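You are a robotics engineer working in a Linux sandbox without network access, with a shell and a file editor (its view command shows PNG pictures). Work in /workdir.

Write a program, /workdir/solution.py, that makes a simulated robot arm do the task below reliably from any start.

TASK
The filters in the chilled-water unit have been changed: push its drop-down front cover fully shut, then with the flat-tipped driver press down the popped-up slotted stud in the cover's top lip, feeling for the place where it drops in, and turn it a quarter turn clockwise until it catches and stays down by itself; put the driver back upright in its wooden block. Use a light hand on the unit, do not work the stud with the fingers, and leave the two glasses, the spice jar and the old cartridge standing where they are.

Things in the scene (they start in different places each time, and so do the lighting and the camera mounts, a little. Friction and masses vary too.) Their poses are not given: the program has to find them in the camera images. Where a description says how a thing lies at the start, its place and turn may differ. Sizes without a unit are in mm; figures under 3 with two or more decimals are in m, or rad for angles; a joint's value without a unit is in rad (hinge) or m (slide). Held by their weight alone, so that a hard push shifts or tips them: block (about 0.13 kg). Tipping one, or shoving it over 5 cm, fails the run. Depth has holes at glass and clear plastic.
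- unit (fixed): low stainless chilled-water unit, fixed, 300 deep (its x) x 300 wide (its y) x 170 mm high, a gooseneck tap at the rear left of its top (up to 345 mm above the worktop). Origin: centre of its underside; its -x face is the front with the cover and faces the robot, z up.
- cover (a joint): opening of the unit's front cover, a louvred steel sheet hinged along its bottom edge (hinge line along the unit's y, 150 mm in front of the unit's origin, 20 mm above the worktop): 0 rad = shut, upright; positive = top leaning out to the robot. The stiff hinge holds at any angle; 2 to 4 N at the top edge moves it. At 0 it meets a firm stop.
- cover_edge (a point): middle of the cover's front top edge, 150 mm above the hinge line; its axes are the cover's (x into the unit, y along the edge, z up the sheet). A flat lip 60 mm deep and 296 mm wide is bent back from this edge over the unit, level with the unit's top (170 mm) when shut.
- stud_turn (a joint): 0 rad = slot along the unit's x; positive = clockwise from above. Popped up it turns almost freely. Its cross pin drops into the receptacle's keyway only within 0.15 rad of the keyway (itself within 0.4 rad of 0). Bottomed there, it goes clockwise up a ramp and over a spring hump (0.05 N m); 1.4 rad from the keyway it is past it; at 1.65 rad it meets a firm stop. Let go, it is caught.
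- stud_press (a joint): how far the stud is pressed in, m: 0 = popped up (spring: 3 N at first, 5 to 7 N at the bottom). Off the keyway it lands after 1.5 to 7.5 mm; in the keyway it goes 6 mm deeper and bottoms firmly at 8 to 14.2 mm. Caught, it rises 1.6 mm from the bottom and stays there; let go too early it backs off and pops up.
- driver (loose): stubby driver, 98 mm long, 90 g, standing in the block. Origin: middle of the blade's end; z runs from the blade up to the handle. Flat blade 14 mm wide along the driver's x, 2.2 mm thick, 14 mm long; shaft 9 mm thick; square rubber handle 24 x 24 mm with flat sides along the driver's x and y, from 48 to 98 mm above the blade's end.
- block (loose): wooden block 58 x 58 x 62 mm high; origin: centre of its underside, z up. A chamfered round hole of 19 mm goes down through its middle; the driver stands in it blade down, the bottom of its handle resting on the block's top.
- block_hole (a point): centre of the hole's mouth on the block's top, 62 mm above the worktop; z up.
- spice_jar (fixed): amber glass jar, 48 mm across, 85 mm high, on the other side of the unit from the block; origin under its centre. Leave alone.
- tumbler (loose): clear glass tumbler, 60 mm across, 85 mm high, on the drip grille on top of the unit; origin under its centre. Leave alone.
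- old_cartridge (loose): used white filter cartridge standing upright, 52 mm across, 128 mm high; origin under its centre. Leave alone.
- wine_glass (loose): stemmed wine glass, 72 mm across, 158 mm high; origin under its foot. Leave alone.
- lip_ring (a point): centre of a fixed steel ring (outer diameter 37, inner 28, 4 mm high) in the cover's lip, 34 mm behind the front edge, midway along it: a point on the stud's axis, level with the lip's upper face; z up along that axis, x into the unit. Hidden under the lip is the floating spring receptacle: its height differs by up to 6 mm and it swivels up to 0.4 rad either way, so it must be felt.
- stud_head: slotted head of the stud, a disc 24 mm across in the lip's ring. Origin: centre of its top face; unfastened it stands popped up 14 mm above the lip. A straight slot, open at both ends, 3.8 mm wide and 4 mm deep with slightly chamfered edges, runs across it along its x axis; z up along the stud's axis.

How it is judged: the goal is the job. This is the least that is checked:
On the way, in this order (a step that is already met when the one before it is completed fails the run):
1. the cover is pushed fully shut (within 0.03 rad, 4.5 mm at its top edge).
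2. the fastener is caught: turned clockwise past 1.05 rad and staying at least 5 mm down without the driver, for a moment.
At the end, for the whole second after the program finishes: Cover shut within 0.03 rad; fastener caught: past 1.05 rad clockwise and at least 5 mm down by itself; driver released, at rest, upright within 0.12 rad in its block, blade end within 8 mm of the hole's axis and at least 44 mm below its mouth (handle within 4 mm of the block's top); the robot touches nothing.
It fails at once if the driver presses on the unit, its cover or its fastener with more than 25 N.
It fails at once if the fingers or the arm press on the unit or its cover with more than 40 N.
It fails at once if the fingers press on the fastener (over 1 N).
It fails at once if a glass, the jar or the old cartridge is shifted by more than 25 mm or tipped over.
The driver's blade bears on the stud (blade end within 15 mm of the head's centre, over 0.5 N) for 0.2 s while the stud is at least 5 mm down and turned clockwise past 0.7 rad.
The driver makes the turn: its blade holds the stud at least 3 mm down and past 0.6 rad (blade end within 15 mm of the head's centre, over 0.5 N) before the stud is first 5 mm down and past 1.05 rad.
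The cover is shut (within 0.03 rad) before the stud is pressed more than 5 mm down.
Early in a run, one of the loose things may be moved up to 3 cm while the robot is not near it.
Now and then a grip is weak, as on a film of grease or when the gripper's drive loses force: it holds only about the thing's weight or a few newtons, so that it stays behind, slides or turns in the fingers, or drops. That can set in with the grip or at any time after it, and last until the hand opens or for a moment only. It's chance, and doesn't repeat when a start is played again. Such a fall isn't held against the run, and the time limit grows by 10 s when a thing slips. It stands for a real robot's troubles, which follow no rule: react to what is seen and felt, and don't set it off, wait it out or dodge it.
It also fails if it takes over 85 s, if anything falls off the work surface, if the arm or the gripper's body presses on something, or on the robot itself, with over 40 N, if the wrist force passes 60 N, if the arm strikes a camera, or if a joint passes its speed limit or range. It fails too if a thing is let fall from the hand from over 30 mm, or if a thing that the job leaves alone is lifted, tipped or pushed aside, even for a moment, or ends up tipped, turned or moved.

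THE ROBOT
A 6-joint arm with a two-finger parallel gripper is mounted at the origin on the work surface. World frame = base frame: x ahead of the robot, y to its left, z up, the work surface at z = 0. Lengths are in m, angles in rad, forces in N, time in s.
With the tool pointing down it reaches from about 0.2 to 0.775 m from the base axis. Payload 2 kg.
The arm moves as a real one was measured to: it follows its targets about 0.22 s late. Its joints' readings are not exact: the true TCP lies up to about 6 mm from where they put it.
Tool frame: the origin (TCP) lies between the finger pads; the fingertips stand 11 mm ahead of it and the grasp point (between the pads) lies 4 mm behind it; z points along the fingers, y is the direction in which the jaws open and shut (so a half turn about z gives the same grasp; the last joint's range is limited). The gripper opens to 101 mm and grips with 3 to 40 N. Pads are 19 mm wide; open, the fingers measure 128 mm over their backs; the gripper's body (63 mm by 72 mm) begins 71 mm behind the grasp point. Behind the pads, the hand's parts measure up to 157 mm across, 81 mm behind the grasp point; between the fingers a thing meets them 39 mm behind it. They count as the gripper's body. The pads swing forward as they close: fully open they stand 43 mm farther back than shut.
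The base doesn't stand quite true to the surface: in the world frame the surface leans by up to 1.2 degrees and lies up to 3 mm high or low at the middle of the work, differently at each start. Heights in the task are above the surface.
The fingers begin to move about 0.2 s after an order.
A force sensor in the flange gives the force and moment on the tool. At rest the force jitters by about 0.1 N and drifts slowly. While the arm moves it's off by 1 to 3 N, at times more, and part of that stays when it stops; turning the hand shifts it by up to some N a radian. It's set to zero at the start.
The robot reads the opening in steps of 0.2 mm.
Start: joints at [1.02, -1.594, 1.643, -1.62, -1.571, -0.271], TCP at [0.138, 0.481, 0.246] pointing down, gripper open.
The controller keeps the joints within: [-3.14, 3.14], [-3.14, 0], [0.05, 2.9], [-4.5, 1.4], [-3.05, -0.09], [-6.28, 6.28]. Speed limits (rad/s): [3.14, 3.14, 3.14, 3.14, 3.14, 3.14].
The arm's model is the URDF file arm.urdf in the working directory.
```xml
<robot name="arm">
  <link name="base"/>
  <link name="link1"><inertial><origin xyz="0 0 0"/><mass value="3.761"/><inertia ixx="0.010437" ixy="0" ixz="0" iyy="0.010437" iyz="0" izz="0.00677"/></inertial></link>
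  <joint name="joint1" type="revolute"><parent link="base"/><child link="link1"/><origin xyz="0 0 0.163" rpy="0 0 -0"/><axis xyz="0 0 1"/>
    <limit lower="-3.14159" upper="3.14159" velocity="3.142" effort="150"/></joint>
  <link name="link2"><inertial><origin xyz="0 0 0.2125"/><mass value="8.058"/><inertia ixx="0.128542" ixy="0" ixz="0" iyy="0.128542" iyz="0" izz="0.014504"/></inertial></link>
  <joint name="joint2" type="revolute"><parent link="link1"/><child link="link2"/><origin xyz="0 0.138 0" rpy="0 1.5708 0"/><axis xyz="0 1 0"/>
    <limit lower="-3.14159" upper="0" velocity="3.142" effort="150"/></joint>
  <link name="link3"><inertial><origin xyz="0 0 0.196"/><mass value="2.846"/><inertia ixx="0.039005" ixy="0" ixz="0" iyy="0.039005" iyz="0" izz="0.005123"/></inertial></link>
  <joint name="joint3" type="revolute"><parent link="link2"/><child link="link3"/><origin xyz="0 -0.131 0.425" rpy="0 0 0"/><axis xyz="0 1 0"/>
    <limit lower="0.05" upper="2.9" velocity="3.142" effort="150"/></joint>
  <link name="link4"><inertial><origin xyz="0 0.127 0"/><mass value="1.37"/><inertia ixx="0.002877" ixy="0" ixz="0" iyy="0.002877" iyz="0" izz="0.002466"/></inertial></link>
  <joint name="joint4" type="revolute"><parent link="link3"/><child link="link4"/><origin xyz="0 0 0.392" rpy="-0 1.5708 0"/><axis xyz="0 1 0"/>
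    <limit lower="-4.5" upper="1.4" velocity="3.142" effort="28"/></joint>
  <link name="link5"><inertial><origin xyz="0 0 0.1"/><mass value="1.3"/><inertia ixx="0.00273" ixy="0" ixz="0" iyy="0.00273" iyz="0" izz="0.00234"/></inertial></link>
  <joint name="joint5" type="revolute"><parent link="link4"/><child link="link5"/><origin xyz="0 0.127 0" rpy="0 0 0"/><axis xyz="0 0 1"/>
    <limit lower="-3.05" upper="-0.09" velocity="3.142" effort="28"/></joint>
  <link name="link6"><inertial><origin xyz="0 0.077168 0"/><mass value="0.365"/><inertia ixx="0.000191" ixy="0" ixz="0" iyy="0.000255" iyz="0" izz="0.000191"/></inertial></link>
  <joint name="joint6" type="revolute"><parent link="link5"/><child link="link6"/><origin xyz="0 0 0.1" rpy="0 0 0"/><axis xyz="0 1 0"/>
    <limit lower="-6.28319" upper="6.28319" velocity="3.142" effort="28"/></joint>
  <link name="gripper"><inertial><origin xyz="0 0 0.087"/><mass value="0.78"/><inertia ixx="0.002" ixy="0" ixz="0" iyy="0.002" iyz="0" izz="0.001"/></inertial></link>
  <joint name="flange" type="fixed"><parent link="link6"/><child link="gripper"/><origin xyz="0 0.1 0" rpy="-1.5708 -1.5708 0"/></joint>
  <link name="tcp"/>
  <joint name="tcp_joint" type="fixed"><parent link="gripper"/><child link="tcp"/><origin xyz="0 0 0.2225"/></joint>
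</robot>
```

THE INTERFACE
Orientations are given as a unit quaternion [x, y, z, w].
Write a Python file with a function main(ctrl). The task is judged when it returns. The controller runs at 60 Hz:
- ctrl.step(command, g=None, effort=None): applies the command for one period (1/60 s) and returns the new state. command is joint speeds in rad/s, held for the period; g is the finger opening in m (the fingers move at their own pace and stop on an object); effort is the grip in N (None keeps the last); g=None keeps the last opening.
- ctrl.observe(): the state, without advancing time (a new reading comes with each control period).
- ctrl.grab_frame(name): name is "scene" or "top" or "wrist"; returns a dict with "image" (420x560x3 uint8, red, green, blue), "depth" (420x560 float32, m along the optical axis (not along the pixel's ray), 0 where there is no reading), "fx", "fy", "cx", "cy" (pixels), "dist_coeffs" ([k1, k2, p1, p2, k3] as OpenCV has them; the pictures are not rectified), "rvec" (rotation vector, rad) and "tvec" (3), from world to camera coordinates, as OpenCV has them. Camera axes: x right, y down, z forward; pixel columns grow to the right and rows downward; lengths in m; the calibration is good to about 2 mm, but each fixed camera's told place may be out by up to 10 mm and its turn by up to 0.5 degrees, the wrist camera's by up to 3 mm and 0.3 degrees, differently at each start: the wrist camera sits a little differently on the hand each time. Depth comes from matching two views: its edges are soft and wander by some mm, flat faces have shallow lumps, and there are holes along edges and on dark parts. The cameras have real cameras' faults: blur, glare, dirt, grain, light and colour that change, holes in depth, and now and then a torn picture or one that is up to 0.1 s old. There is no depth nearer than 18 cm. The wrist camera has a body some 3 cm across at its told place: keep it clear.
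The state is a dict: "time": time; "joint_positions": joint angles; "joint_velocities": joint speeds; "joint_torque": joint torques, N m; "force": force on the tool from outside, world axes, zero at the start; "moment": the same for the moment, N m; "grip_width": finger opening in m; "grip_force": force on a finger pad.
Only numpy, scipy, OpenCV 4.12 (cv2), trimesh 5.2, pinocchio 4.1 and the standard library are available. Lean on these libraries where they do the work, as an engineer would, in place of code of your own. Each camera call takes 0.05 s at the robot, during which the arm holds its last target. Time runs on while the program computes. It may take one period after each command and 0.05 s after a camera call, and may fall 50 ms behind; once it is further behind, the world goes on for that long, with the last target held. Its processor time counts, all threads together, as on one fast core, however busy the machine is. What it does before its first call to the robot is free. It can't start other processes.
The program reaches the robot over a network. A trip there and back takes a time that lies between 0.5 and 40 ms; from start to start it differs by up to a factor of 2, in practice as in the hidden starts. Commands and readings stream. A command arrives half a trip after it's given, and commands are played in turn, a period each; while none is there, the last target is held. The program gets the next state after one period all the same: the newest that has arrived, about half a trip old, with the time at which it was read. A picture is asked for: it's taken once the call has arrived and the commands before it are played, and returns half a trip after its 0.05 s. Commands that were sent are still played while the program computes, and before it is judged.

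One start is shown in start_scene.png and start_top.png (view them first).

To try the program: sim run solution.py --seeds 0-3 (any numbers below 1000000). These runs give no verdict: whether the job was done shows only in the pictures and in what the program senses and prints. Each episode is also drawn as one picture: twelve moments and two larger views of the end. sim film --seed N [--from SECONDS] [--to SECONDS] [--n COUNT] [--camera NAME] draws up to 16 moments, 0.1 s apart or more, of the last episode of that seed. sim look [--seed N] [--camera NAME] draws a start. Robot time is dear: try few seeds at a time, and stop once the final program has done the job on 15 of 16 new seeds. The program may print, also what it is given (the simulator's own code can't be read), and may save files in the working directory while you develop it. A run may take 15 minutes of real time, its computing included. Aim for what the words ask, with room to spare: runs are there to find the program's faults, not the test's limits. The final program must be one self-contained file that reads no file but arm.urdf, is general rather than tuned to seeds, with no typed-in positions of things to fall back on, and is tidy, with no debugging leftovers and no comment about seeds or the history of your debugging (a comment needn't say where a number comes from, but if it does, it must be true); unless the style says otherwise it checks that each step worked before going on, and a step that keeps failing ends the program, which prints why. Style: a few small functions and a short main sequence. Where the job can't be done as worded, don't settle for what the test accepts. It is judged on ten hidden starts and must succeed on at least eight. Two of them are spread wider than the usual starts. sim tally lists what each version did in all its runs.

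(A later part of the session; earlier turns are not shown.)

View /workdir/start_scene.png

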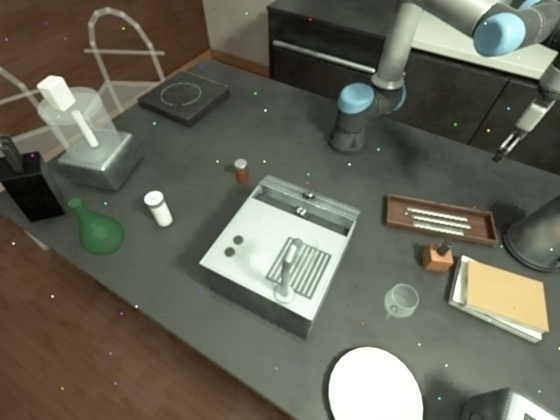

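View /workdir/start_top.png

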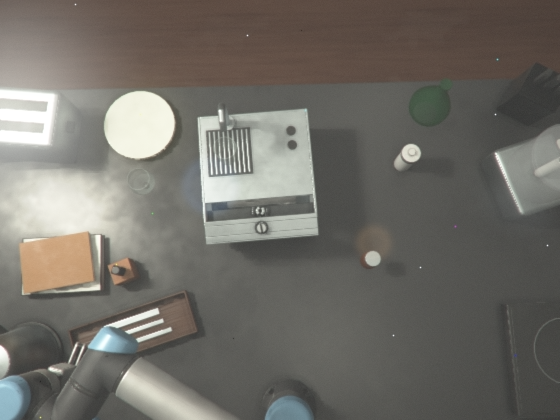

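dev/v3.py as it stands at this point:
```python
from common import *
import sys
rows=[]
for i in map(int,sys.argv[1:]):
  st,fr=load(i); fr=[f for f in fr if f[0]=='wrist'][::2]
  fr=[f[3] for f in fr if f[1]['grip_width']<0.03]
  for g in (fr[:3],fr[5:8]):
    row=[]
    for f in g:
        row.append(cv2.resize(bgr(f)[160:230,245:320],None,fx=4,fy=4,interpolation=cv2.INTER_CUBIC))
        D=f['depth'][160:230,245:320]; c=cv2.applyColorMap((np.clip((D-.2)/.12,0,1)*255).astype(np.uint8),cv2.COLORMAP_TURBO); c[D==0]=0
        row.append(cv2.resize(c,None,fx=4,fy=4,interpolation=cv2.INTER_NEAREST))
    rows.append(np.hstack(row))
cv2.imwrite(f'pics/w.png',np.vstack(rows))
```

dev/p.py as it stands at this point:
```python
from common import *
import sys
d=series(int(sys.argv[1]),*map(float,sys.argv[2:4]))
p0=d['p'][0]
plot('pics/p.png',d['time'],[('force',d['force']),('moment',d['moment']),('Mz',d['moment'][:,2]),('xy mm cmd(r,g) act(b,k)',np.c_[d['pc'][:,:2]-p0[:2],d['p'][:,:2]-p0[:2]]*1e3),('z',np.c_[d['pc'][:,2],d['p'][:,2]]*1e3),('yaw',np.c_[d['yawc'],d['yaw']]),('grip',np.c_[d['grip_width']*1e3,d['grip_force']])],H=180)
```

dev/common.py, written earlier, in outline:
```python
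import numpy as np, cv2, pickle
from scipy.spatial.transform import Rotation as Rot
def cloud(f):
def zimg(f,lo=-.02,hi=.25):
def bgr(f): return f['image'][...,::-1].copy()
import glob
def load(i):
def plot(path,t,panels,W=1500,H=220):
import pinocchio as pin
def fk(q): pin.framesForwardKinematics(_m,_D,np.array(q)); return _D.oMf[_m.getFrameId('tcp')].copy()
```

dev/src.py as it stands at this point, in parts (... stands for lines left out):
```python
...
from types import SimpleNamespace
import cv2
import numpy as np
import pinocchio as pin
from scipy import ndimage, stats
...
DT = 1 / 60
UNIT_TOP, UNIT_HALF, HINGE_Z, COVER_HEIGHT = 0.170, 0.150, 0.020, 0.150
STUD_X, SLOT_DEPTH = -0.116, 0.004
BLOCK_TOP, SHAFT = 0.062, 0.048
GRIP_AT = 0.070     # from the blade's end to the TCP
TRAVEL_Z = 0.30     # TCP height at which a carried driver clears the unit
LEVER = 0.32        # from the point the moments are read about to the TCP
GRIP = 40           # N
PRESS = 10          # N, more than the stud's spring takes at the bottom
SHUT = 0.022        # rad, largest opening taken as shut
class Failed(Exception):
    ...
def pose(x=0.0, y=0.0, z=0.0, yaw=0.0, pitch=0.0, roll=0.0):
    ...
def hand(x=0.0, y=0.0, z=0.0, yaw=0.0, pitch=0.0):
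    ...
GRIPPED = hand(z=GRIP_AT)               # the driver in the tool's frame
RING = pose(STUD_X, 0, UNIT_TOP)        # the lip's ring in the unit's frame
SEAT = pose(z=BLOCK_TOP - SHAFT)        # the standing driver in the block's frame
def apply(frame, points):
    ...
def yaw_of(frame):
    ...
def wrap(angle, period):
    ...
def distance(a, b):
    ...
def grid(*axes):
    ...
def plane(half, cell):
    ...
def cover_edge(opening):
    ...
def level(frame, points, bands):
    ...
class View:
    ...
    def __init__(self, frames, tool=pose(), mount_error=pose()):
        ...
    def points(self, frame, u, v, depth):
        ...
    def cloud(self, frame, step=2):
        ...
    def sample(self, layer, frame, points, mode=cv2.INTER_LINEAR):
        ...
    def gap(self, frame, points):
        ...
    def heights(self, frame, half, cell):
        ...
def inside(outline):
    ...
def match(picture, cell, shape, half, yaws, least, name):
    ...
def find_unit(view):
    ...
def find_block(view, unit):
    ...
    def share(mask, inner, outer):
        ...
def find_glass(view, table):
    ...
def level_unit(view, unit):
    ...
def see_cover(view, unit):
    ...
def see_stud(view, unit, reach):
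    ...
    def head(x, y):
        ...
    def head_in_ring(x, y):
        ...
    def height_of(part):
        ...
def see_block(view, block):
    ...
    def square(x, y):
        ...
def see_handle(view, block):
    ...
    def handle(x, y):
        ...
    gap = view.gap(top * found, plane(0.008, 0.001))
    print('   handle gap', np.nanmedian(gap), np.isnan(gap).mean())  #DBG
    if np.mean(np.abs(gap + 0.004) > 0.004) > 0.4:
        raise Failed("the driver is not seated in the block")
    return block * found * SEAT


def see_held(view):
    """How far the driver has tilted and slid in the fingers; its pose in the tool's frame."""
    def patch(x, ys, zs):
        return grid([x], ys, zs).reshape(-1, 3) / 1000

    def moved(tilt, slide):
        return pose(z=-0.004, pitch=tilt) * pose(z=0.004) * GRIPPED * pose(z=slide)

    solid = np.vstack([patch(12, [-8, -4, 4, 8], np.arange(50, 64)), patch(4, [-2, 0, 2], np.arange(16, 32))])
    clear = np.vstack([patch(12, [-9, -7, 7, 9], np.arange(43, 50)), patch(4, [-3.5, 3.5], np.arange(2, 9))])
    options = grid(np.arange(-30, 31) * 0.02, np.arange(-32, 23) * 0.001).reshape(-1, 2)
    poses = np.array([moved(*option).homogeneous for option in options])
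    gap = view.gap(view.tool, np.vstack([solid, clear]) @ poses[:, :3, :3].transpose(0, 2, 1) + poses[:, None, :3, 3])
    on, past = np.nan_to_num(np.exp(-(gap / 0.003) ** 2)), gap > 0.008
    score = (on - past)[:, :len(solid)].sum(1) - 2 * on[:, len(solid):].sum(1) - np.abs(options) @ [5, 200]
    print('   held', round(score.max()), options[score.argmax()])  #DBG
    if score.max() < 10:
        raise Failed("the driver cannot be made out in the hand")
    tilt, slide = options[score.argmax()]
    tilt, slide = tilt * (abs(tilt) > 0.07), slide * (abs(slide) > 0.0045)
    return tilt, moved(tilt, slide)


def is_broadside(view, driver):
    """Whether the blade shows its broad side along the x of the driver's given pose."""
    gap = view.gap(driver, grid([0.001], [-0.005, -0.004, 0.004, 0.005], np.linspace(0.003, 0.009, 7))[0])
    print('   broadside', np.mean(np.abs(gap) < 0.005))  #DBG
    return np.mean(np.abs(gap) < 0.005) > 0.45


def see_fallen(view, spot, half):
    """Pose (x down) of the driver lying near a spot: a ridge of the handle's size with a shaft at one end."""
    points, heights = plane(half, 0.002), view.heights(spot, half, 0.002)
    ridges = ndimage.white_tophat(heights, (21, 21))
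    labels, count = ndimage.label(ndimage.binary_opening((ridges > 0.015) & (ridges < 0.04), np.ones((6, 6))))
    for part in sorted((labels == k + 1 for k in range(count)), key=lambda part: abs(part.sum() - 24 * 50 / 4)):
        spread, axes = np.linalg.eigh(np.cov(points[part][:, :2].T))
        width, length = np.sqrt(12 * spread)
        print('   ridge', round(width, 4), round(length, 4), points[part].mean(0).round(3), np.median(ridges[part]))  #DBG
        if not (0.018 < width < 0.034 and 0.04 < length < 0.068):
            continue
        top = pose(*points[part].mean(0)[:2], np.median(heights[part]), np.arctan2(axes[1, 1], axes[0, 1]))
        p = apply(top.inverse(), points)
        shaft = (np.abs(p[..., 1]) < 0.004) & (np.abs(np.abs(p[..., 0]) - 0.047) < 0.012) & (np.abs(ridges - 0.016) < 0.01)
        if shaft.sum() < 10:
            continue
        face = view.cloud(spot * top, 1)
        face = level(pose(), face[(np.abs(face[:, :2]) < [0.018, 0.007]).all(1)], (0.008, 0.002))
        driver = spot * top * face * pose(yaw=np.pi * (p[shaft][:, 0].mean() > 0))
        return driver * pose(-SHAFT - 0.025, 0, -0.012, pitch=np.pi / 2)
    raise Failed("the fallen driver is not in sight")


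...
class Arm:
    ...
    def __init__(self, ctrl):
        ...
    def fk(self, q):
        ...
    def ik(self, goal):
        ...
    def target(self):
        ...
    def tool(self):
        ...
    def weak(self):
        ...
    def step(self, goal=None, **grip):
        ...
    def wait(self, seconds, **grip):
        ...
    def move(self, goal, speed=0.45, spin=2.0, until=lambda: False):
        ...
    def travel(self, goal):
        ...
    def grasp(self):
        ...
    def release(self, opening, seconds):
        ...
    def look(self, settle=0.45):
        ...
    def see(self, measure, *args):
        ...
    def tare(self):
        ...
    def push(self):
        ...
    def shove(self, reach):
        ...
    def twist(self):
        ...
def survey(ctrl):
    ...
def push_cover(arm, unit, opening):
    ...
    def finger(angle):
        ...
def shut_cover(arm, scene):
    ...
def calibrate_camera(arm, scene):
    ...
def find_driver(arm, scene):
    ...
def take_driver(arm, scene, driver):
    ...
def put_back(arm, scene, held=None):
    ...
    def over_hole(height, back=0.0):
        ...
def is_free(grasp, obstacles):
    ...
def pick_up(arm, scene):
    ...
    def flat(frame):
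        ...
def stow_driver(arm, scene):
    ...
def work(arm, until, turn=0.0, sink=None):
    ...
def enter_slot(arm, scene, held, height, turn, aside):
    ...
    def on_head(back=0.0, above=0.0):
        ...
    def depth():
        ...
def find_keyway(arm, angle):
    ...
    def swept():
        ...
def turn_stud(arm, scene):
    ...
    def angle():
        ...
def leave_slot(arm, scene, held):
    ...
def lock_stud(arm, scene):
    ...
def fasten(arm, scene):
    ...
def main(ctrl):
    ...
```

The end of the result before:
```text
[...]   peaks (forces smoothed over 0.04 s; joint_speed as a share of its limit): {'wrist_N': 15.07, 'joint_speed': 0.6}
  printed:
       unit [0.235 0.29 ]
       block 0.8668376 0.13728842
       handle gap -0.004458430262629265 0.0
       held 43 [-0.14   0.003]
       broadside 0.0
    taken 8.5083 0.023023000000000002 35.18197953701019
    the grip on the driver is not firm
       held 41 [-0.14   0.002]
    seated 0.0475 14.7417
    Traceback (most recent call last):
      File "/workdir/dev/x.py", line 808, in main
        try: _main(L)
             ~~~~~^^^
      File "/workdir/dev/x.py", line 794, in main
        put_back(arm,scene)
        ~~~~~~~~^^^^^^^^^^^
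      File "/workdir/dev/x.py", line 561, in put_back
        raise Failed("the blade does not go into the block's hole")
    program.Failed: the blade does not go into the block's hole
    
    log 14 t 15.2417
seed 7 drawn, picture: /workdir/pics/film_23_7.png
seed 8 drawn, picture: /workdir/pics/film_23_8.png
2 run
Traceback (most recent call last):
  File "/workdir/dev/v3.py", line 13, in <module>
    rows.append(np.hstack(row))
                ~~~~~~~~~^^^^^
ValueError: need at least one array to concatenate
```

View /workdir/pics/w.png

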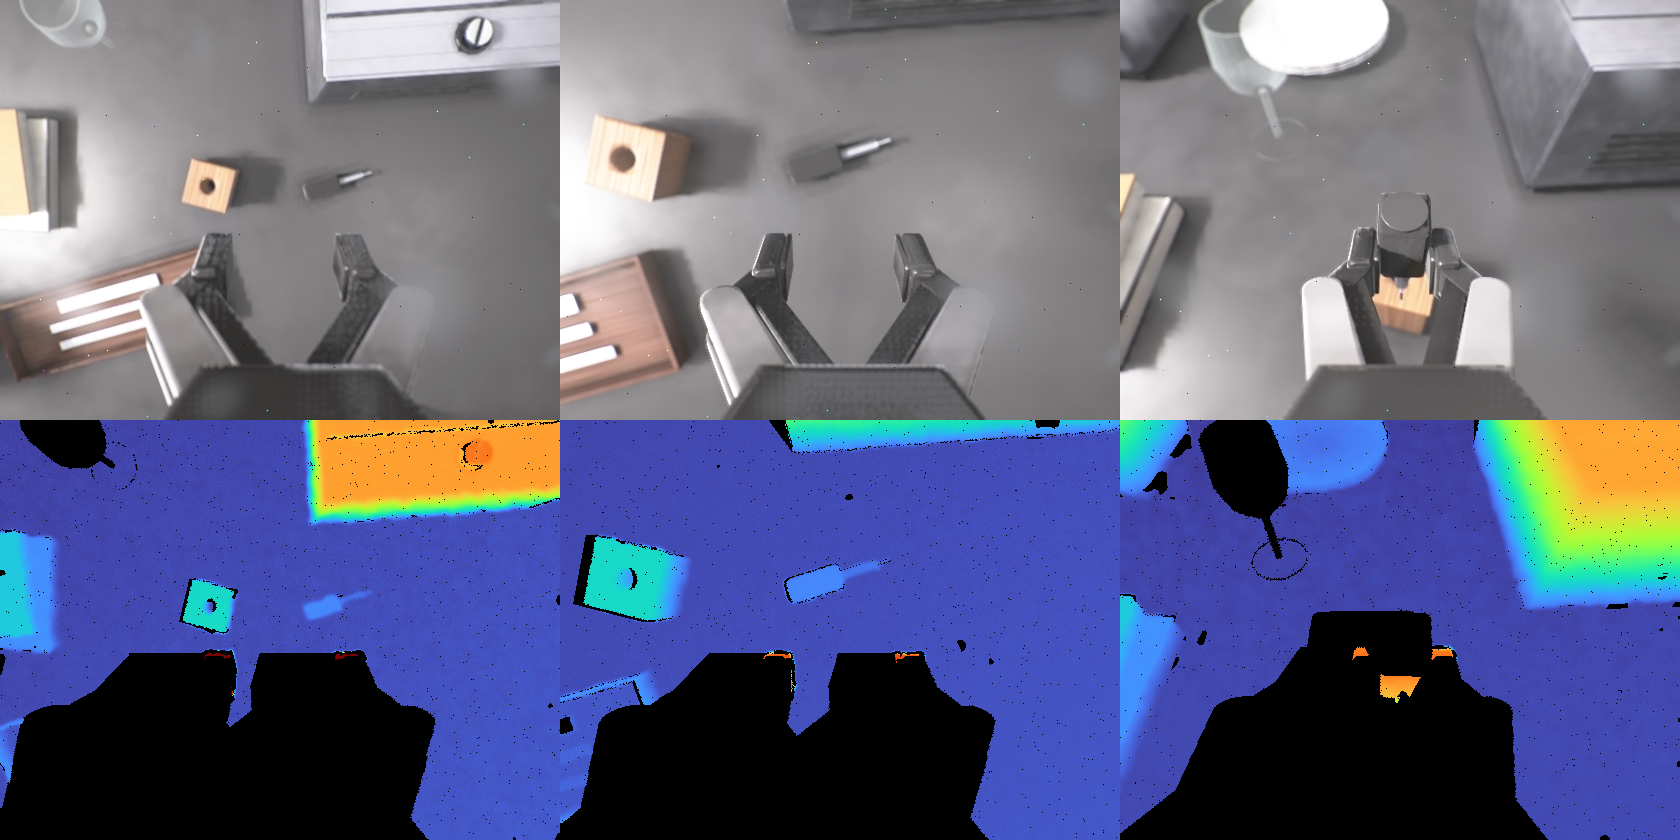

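```bash
cd /workdir; sed -i 's/    row=\[\]/    if not g: continue\n    row=[]/' dev/v3.py; python dev/v3.py 14 15; python dev/p.py 14 5 15.3
```

View /workdir/pics/w.png

View /workdir/pics/p.png

View /workdir/pics/film_23_8.png

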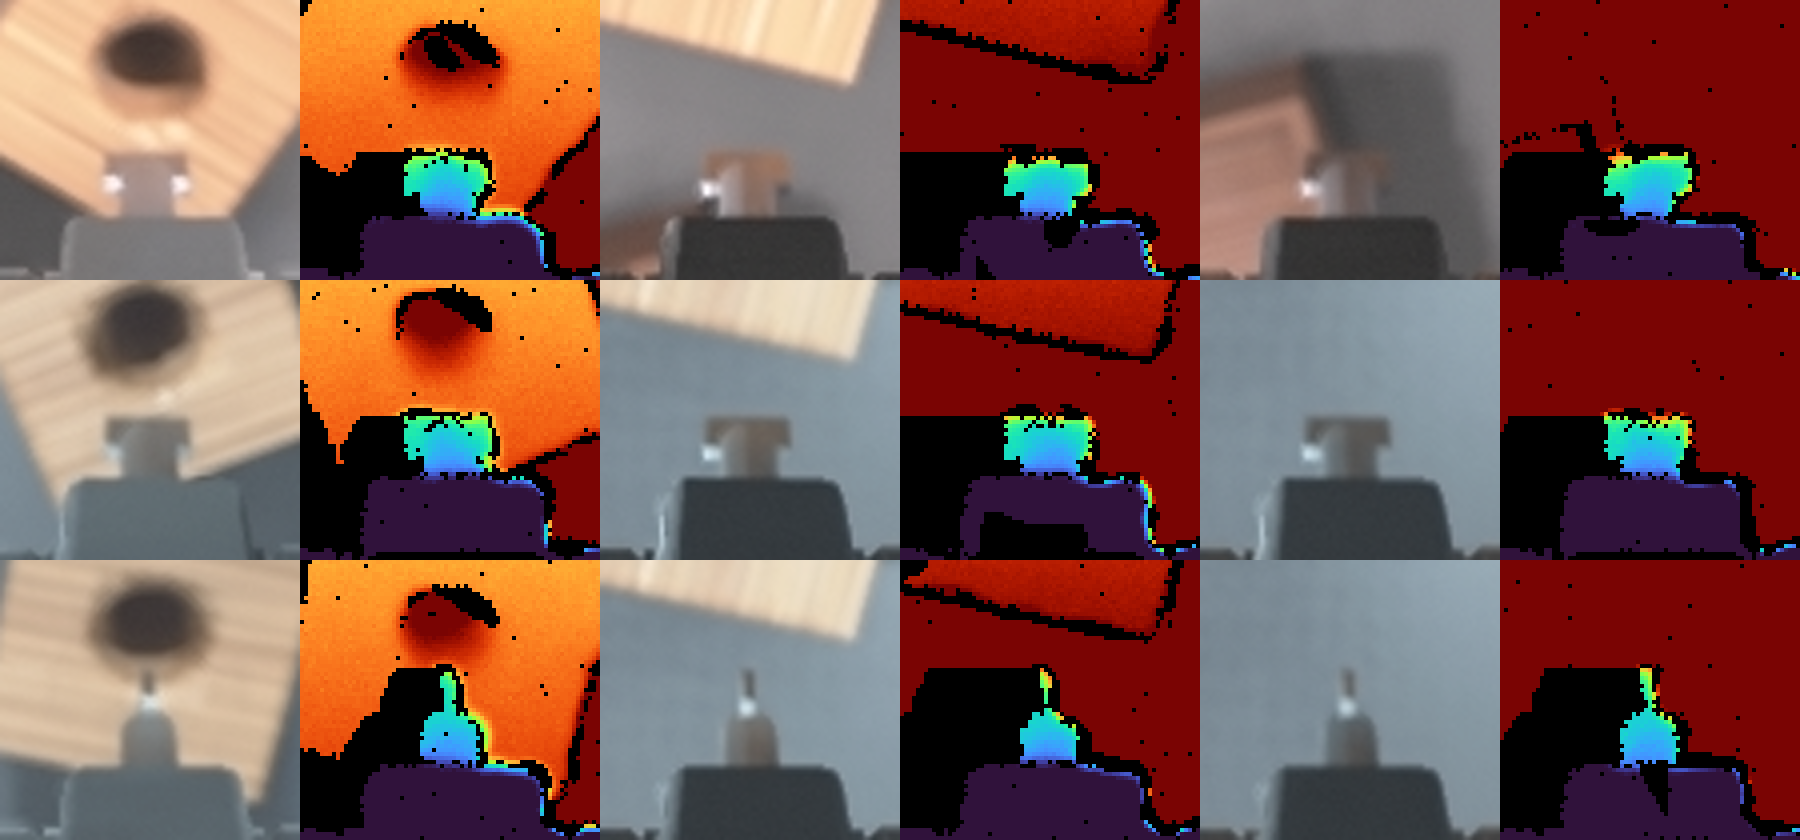

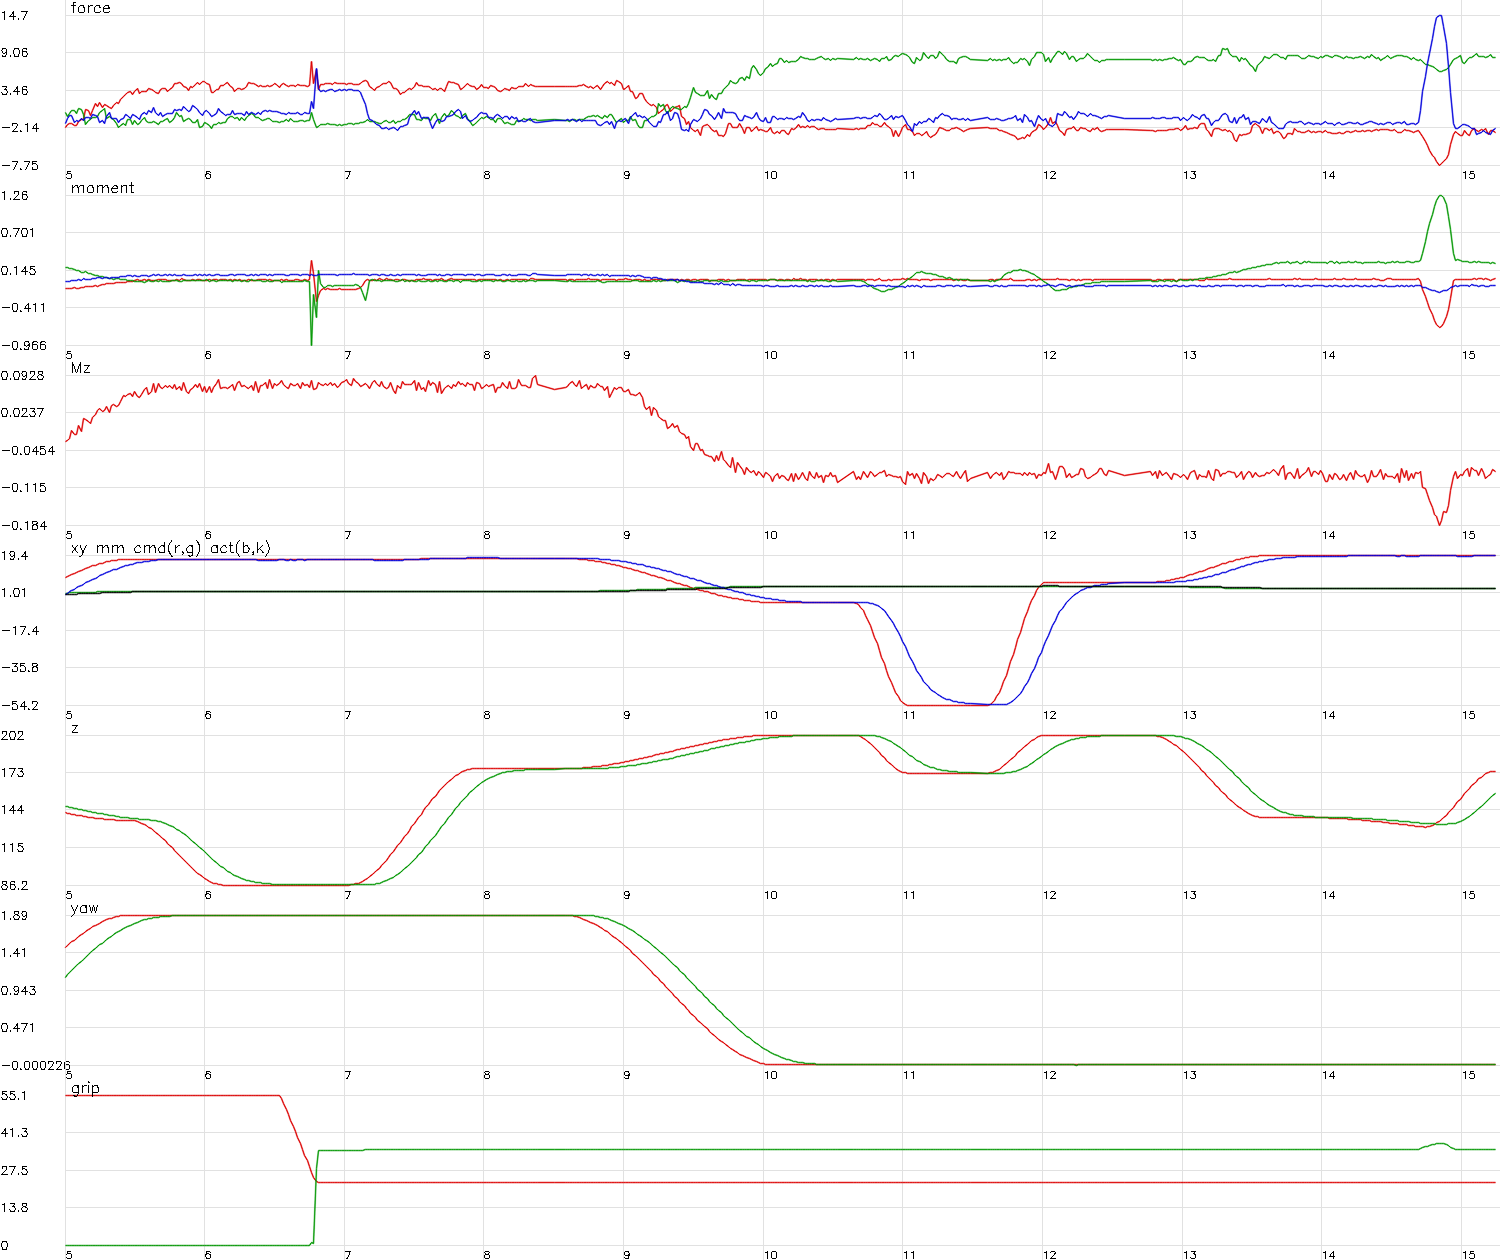

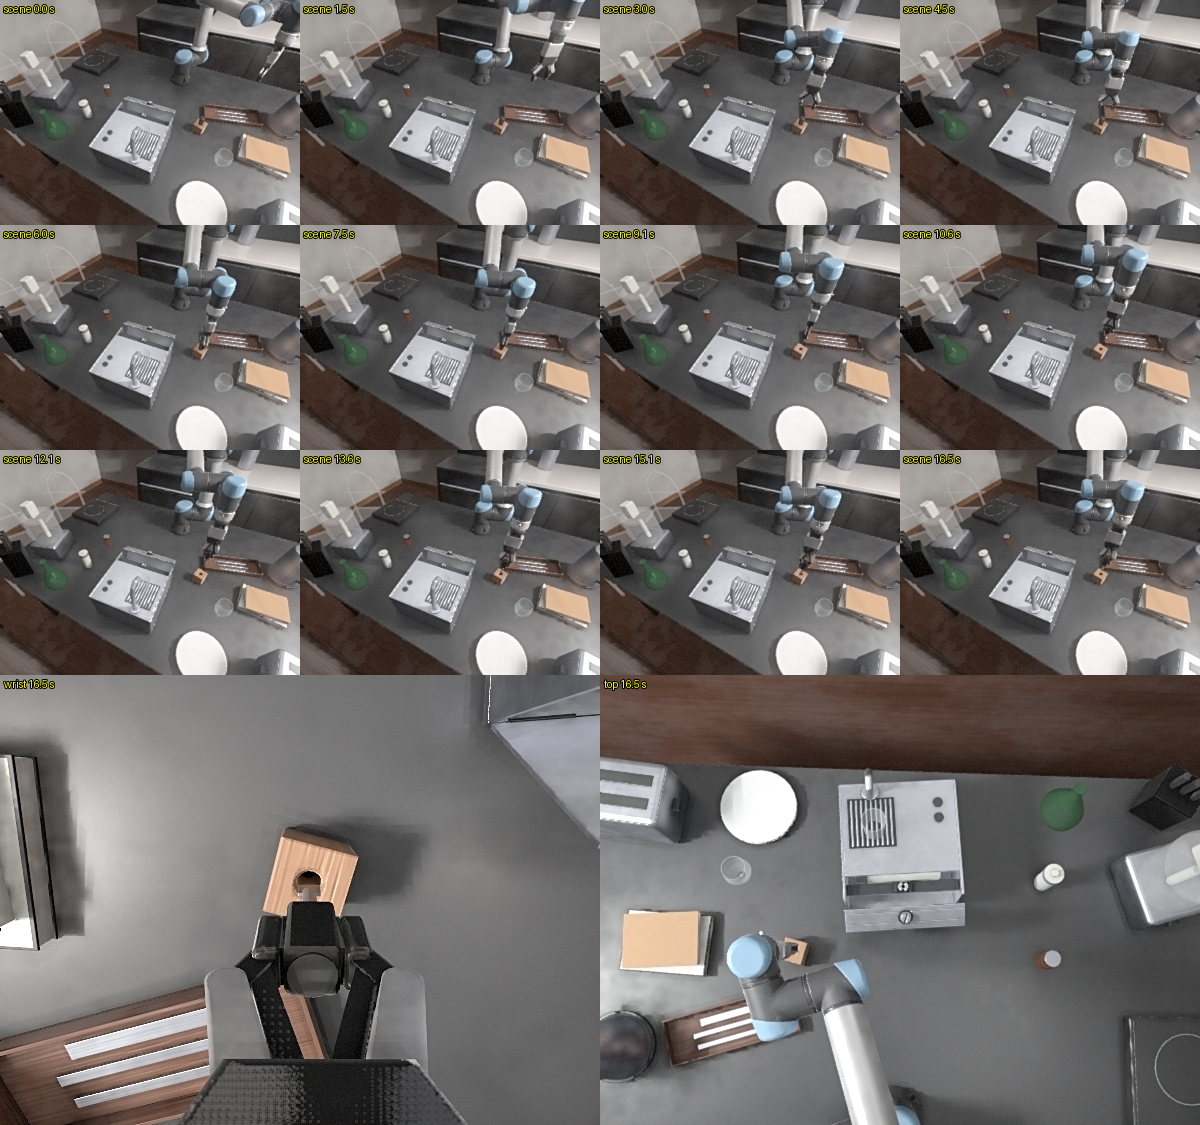

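```bash
cd /workdir; python - <<'E'
s=open('dev/src.py').read()
a=s.index("def see_held"); b=s.index("def see_fallen")
s=s[:a]+'''def see_held(view):
    """The driver's pose in the tool's frame, searched over tilts, slides and shifts between the pads."""
    def patch(x, ys, zs):
        return grid([x], ys, zs).reshape(-1, 3) / 1000

    def best_of(*ranges):
        options = grid(*ranges).reshape(-1, 3)
        tilt, slide, shift = options.T[..., None]
        x, y, z = np.vstack([solid, clear]).T
        z = GRIP_AT - z - slide
        gap = view.gap(view.tool, np.dstack([shift + x * np.cos(tilt) + z * np.sin(tilt), y + 0 * z,
                                             z * np.cos(tilt) - x * np.sin(tilt)]))
        on, past = np.nan_to_num(np.exp(-(gap / 0.004) ** 2)), gap > 0.009
        score = (on - past)[:, :len(solid)].sum(1) - 2 * on[:, len(solid):].sum(1) - np.abs(options) @ [10, 200, 500]
        return score.max(), options[score.argmax()]

    solid = np.vstack([patch(12, [-8, -4, 4, 8], np.arange(50, 64)), patch(4, [-2, 0, 2], np.arange(16, 32))])
    clear = patch(12, [-9, -7, 7, 9], np.arange(43, 50))
    rough = best_of(np.arange(-15, 16) * 0.04, np.arange(-16, 12) * 0.002, np.arange(-2, 3) * 0.002)[1]
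    score, (tilt, slide, shift) = best_of(*(rough + np.arange(-4, 5)[:, None] * [0.01, 0.0005, 0.0005]).T)
    print('   held', round(score), np.round([tilt, slide, shift], 4))  #DBG
    if score < 10:
        raise Failed("the driver cannot be made out in the hand")
    return pose(shift, pitch=tilt) * GRIPPED * pose(z=slide)


def tilted(held):
    return abs(held.rotation[0, 2]) > 0.08


def is_broadside(view, driver):
    """Whether the blade shows its broad side along the x of the driver's given pose."""
    gap = view.gap(driver, grid([0.001], [-0.0055, -0.0045, 0.0045, 0.0055], np.linspace(0.003, 0.010, 8))[0])
    print('   broadside', np.mean(gap < 0.007))  #DBG
    return np.mean(gap < 0.007) > 0.45


'''+s[b:]
open('dev/src.py','w').write(s)
E
cat > dev/t5.py <<'E'
from src import *
from common import load, fk
import time
np.set_printoptions(precision=4,suppress=True)
import src
for i in (2,3,4,6,7,8,9,10,11,14,15):
    st,fr=load(i); fr=[f for f in fr if f[0]=='wrist']; print('run',i)
    for a,b in zip(fr[::2],fr[1::2]):
        T=fk(b[1]['joint_positions'])
        if 0.02<b[1]['grip_width']<0.03 and T.translation[2]>0.15 and not (i<5 and T.translation[2]<0.285 and T.translation[0]>0.5):
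            v=View([a[3],b[3]],T); t=time.time()
            print(T.translation[2].round(2),end=''); h=see_held(v); print(' '*50,h.translation,end=''); is_broadside(v,T*h)
print(time.time()-t)
E
python dev/t5.py | paste - - | sed 's/  */ /g'
cat > dev/t6.py <<'E'
from src import *
from common import load, fk
rows=[]
for i in (9,10,11):
    st,fr=load(i); v=View([f[3] for f in fr[:3]]); U=find_unit(v); B=find_block(v,U); fr=[f for f in fr if f[0]=='wrist']; row=[]
    for a,b in zip(fr[::2],fr[1::2]):
        T=fk(b[1]['joint_positions'])
        if distance(T,B)<0.08 and len(row)<6:
            v=View([a[3],b[3]],T); B=see_block(v,B); top=B*pose(z=BLOCK_TOP); P=plane(0.045,0.0003)
            im=np.uint8(v.sample(v.image,top,P))[...,::-1].copy(); g=v.gap(top,P)
            m=np.uint8(np.where(np.isnan(g),80,255*(np.abs(g)<0.003))); m=cv2.cvtColor(m,cv2.COLOR_GRAY2BGR)
            for x in (im,m): cv2.circle(x,(150,150),32,(0,255,0)); cv2.circle(x,(150,150),97,(0,255,0))
            row+= [im[::-1,::-1],m[::-1,::-1]]
    rows.append(np.hstack(row))
cv2.imwrite('pics/w.png',np.vstack(rows))
E
python dev/t6.py >/dev/null
```

View /workdir/pics/w.png

```text
run 2	0.16 held 85 [0.02 0.0005 0. ]
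 [ 0.0014 -0. 0.0695] broadside 0.0625	0.31 held 54 [0.01 0. 0. ]
 [0.0007 0. 0.07 ] broadside 0.09375	0.3 held 64 [0. 0.001 0.0005]
 [ 0.0005 -0. 0.069 ] broadside 0.125	run 3
0.17 held 90 [0.01 0. 0. ]	 [0.0007 0. 0.07 ] broadside 0.0
0.32 held 86 [0. 0.001 0. ]	 [ 0. -0. 0.069] broadside 0.0
0.3 held 85 [0. 0. 0.]	 [0. 0. 0.07] broadside 0.0
run 4	0.17 held 82 [ 0. -0.0005 0.0005]
 [0.0005 0. 0.0705] broadside 0.0	0.32 held 80 [0.01 0.001 0.0005]
 [ 0.0012 -0. 0.069 ] broadside 0.0	0.28 held 86 [0. 0.0005 0.0005]
 [ 0.0005 -0. 0.0695] broadside 0.0	run 6
0.18 held 55 [ 0.01 0.0005 -0.0015]	 [-0.0008 -0. 0.0695] broadside 0.125
0.29 held 58 [ 0.01 0.001 -0.0015]	 [-0.0008 -0. 0.069 ] broadside 0.09375
0.27 held 65 [ 0.01 0.0005 -0.0015]	 [-0.0008 -0. 0.0695] broadside 0.21875
0.29 held 58 [ 0.02 0.002 -0.0015]	 [-0.0001 -0. 0.068 ] broadside 0.21875
0.18 held 59 [ 0.01 0.0005 -0.0015]	 [-0.0008 -0. 0.0695] broadside 0.15625
run 7	0.18 held 84 [-0.01 0.0005 -0.003 ]
 [-0.0037 -0. 0.0695] broadside 0.0	0.29 held 84 [-0.02 0.0005 -0.003 ]
 [-0.0044 -0. 0.0695] broadside 0.0	0.27 held 83 [-0.02 0.0005 -0.003 ]
 [-0.0044 -0. 0.0695] broadside 0.0	0.29 held 84 [-0.01 0.0015 -0.003 ]
 [-0.0037 -0. 0.0685] broadside 0.0	0.18 held 86 [-0.02 0.001 -0.003]
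 [-0.0044 -0. 0.069 ] broadside 0.0	run 8
0.17 held 82 [ 0.03 0.0005 -0.0005]	 [ 0.0016 -0. 0.0695] broadside 0.0
0.29 held 81 [0.01 0.0015 0. ]	 [ 0.0007 -0. 0.0685] broadside 0.03125
0.27 held 77 [ 0.02 0. -0.0005]	 [0.0009 0. 0.07 ] broadside 0.0
0.29 held 63 [0. 0.013 0. ]	 [ 0. -0. 0.057] broadside 0.03125
0.17 held 72 [ 0.02 0.012 -0.0005]	 [ 0.0007 -0. 0.058 ] broadside 0.0
run 9	0.17 held 88 [0.01 0.001 0. ]
 [ 0.0007 -0. 0.069 ] broadside 0.0	0.29 held 85 [0. 0.001 0. ]
 [ 0. -0. 0.069] broadside 0.0	0.27 held 85 [ 0.02 0.0005 -0.0005]
 [ 0.0009 -0. 0.0695] broadside 0.0	0.29 held 82 [0. 0.001 0. ]
 [ 0. -0. 0.069] broadside 0.0	0.2 held 83 [0. 0.0015 0. ]
 [ 0. -0. 0.0685] broadside 0.0	0.2 held 85 [ 0.03 0.0005 -0.0005]
 [ 0.0016 -0. 0.0695] broadside 0.0	run 10
0.18 held 79 [ 0. 0.001 -0.001]	 [-0.001 -0. 0.069] broadside 0.125
0.29 held 63 [-0.01 0.0025 -0.0005]	 [-0.0012 -0. 0.0675] broadside 0.25
0.27 held 75 [ 0. 0.0015 -0.001 ]	 [-0.001 -0. 0.0685] broadside 0.1875
0.29 held 57 [ 0. 0.0015 -0.001 ]	 [-0.001 -0. 0.0685] broadside 0.1875
0.2 held 68 [ 0.01 0.002 -0.001]	 [-0.0003 -0. 0.068 ] broadside 0.09375
0.2 held 38 [-0.07 0.0015 0. ]	 [-0.0048 -0. 0.0683] broadside 0.25
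run 11	0.18 held 83 [-0.01 0.0015 0.0005]
 [-0.0002 -0. 0.0685] broadside 0.0	0.3 held 75 [-0.01 0.001 0. ]
 [-0.0007 -0. 0.069 ] broadside 0.0	0.27 held 91 [0. 0.0005 0.0005]
 [ 0.0005 -0. 0.0695] broadside 0.0	0.3 held 80 [-0.01 0.0005 0.0005]
 [-0.0002 -0. 0.0695] broadside 0.0	0.21 held 80 [-0.02 0.0005 0.0005]
 [-0.0009 -0. 0.0695] broadside 0.0	0.21 held 79 [0. 0. 0.]
 [0. 0. 0.07] broadside 0.0	run 14
0.18 held 76 [ 0. 0.0025 -0.002 ]	 [-0.002 -0. 0.0675] broadside 0.90625
0.2 held 80 [-0.01 0.0015 -0.002 ]	 [-0.0027 -0. 0.0685] broadside 0.90625
0.17 held 78 [-0.02 0.002 -0.0015]	 [-0.0029 -0. 0.068 ] broadside 1.0
0.2 held 78 [ 0. 0.001 -0.0025]	 [-0.0025 -0. 0.069 ] broadside 0.78125
0.2 held 79 [ 0. 0.002 -0.002]	 [-0.002 -0. 0.068] broadside 0.75
run 15	0.17 held 81 [0.01 0. 0. ]
 [0.0007 0. 0.07 ] broadside 0.9375	0.2 held 82 [0.01 0.001 0.0005]
 [ 0.0012 -0. 0.069 ] broadside 0.875	0.17 held 79 [0. 0. 0.0005]
 [0.0005 0. 0.07 ] broadside 0.9375	0.2 held 78 [0.01 0.0005 0. ]
 [ 0.0007 -0. 0.0695] broadside 0.84375	0.2 held 81 [0.02 0.0005 0. ]
 [ 0.0014 -0. 0.0695] broadside 0.78125	0.17 held 78 [ 0.01 0.0005 -0.001 ]
 [-0.0003 -0. 0.0695] broadside 0.0	0.2 held 77 [ 0. 0.001 -0.0005]
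 [-0.0005 -0. 0.069 ] broadside 0.0	0.17 held 82 [ 0.01 0. -0.001]
 [-0.0003 0. 0.07 ] broadside 0.0	0.2 held 77 [ 0.01 0.001 -0.001]
 [-0.0003 -0. 0.069 ] broadside 0.0	0.2 held 79 [ 0. 0.0015 -0.0005]
 [-0.0005 -0. 0.0685] broadside 0.0	0.08124732971191406
```

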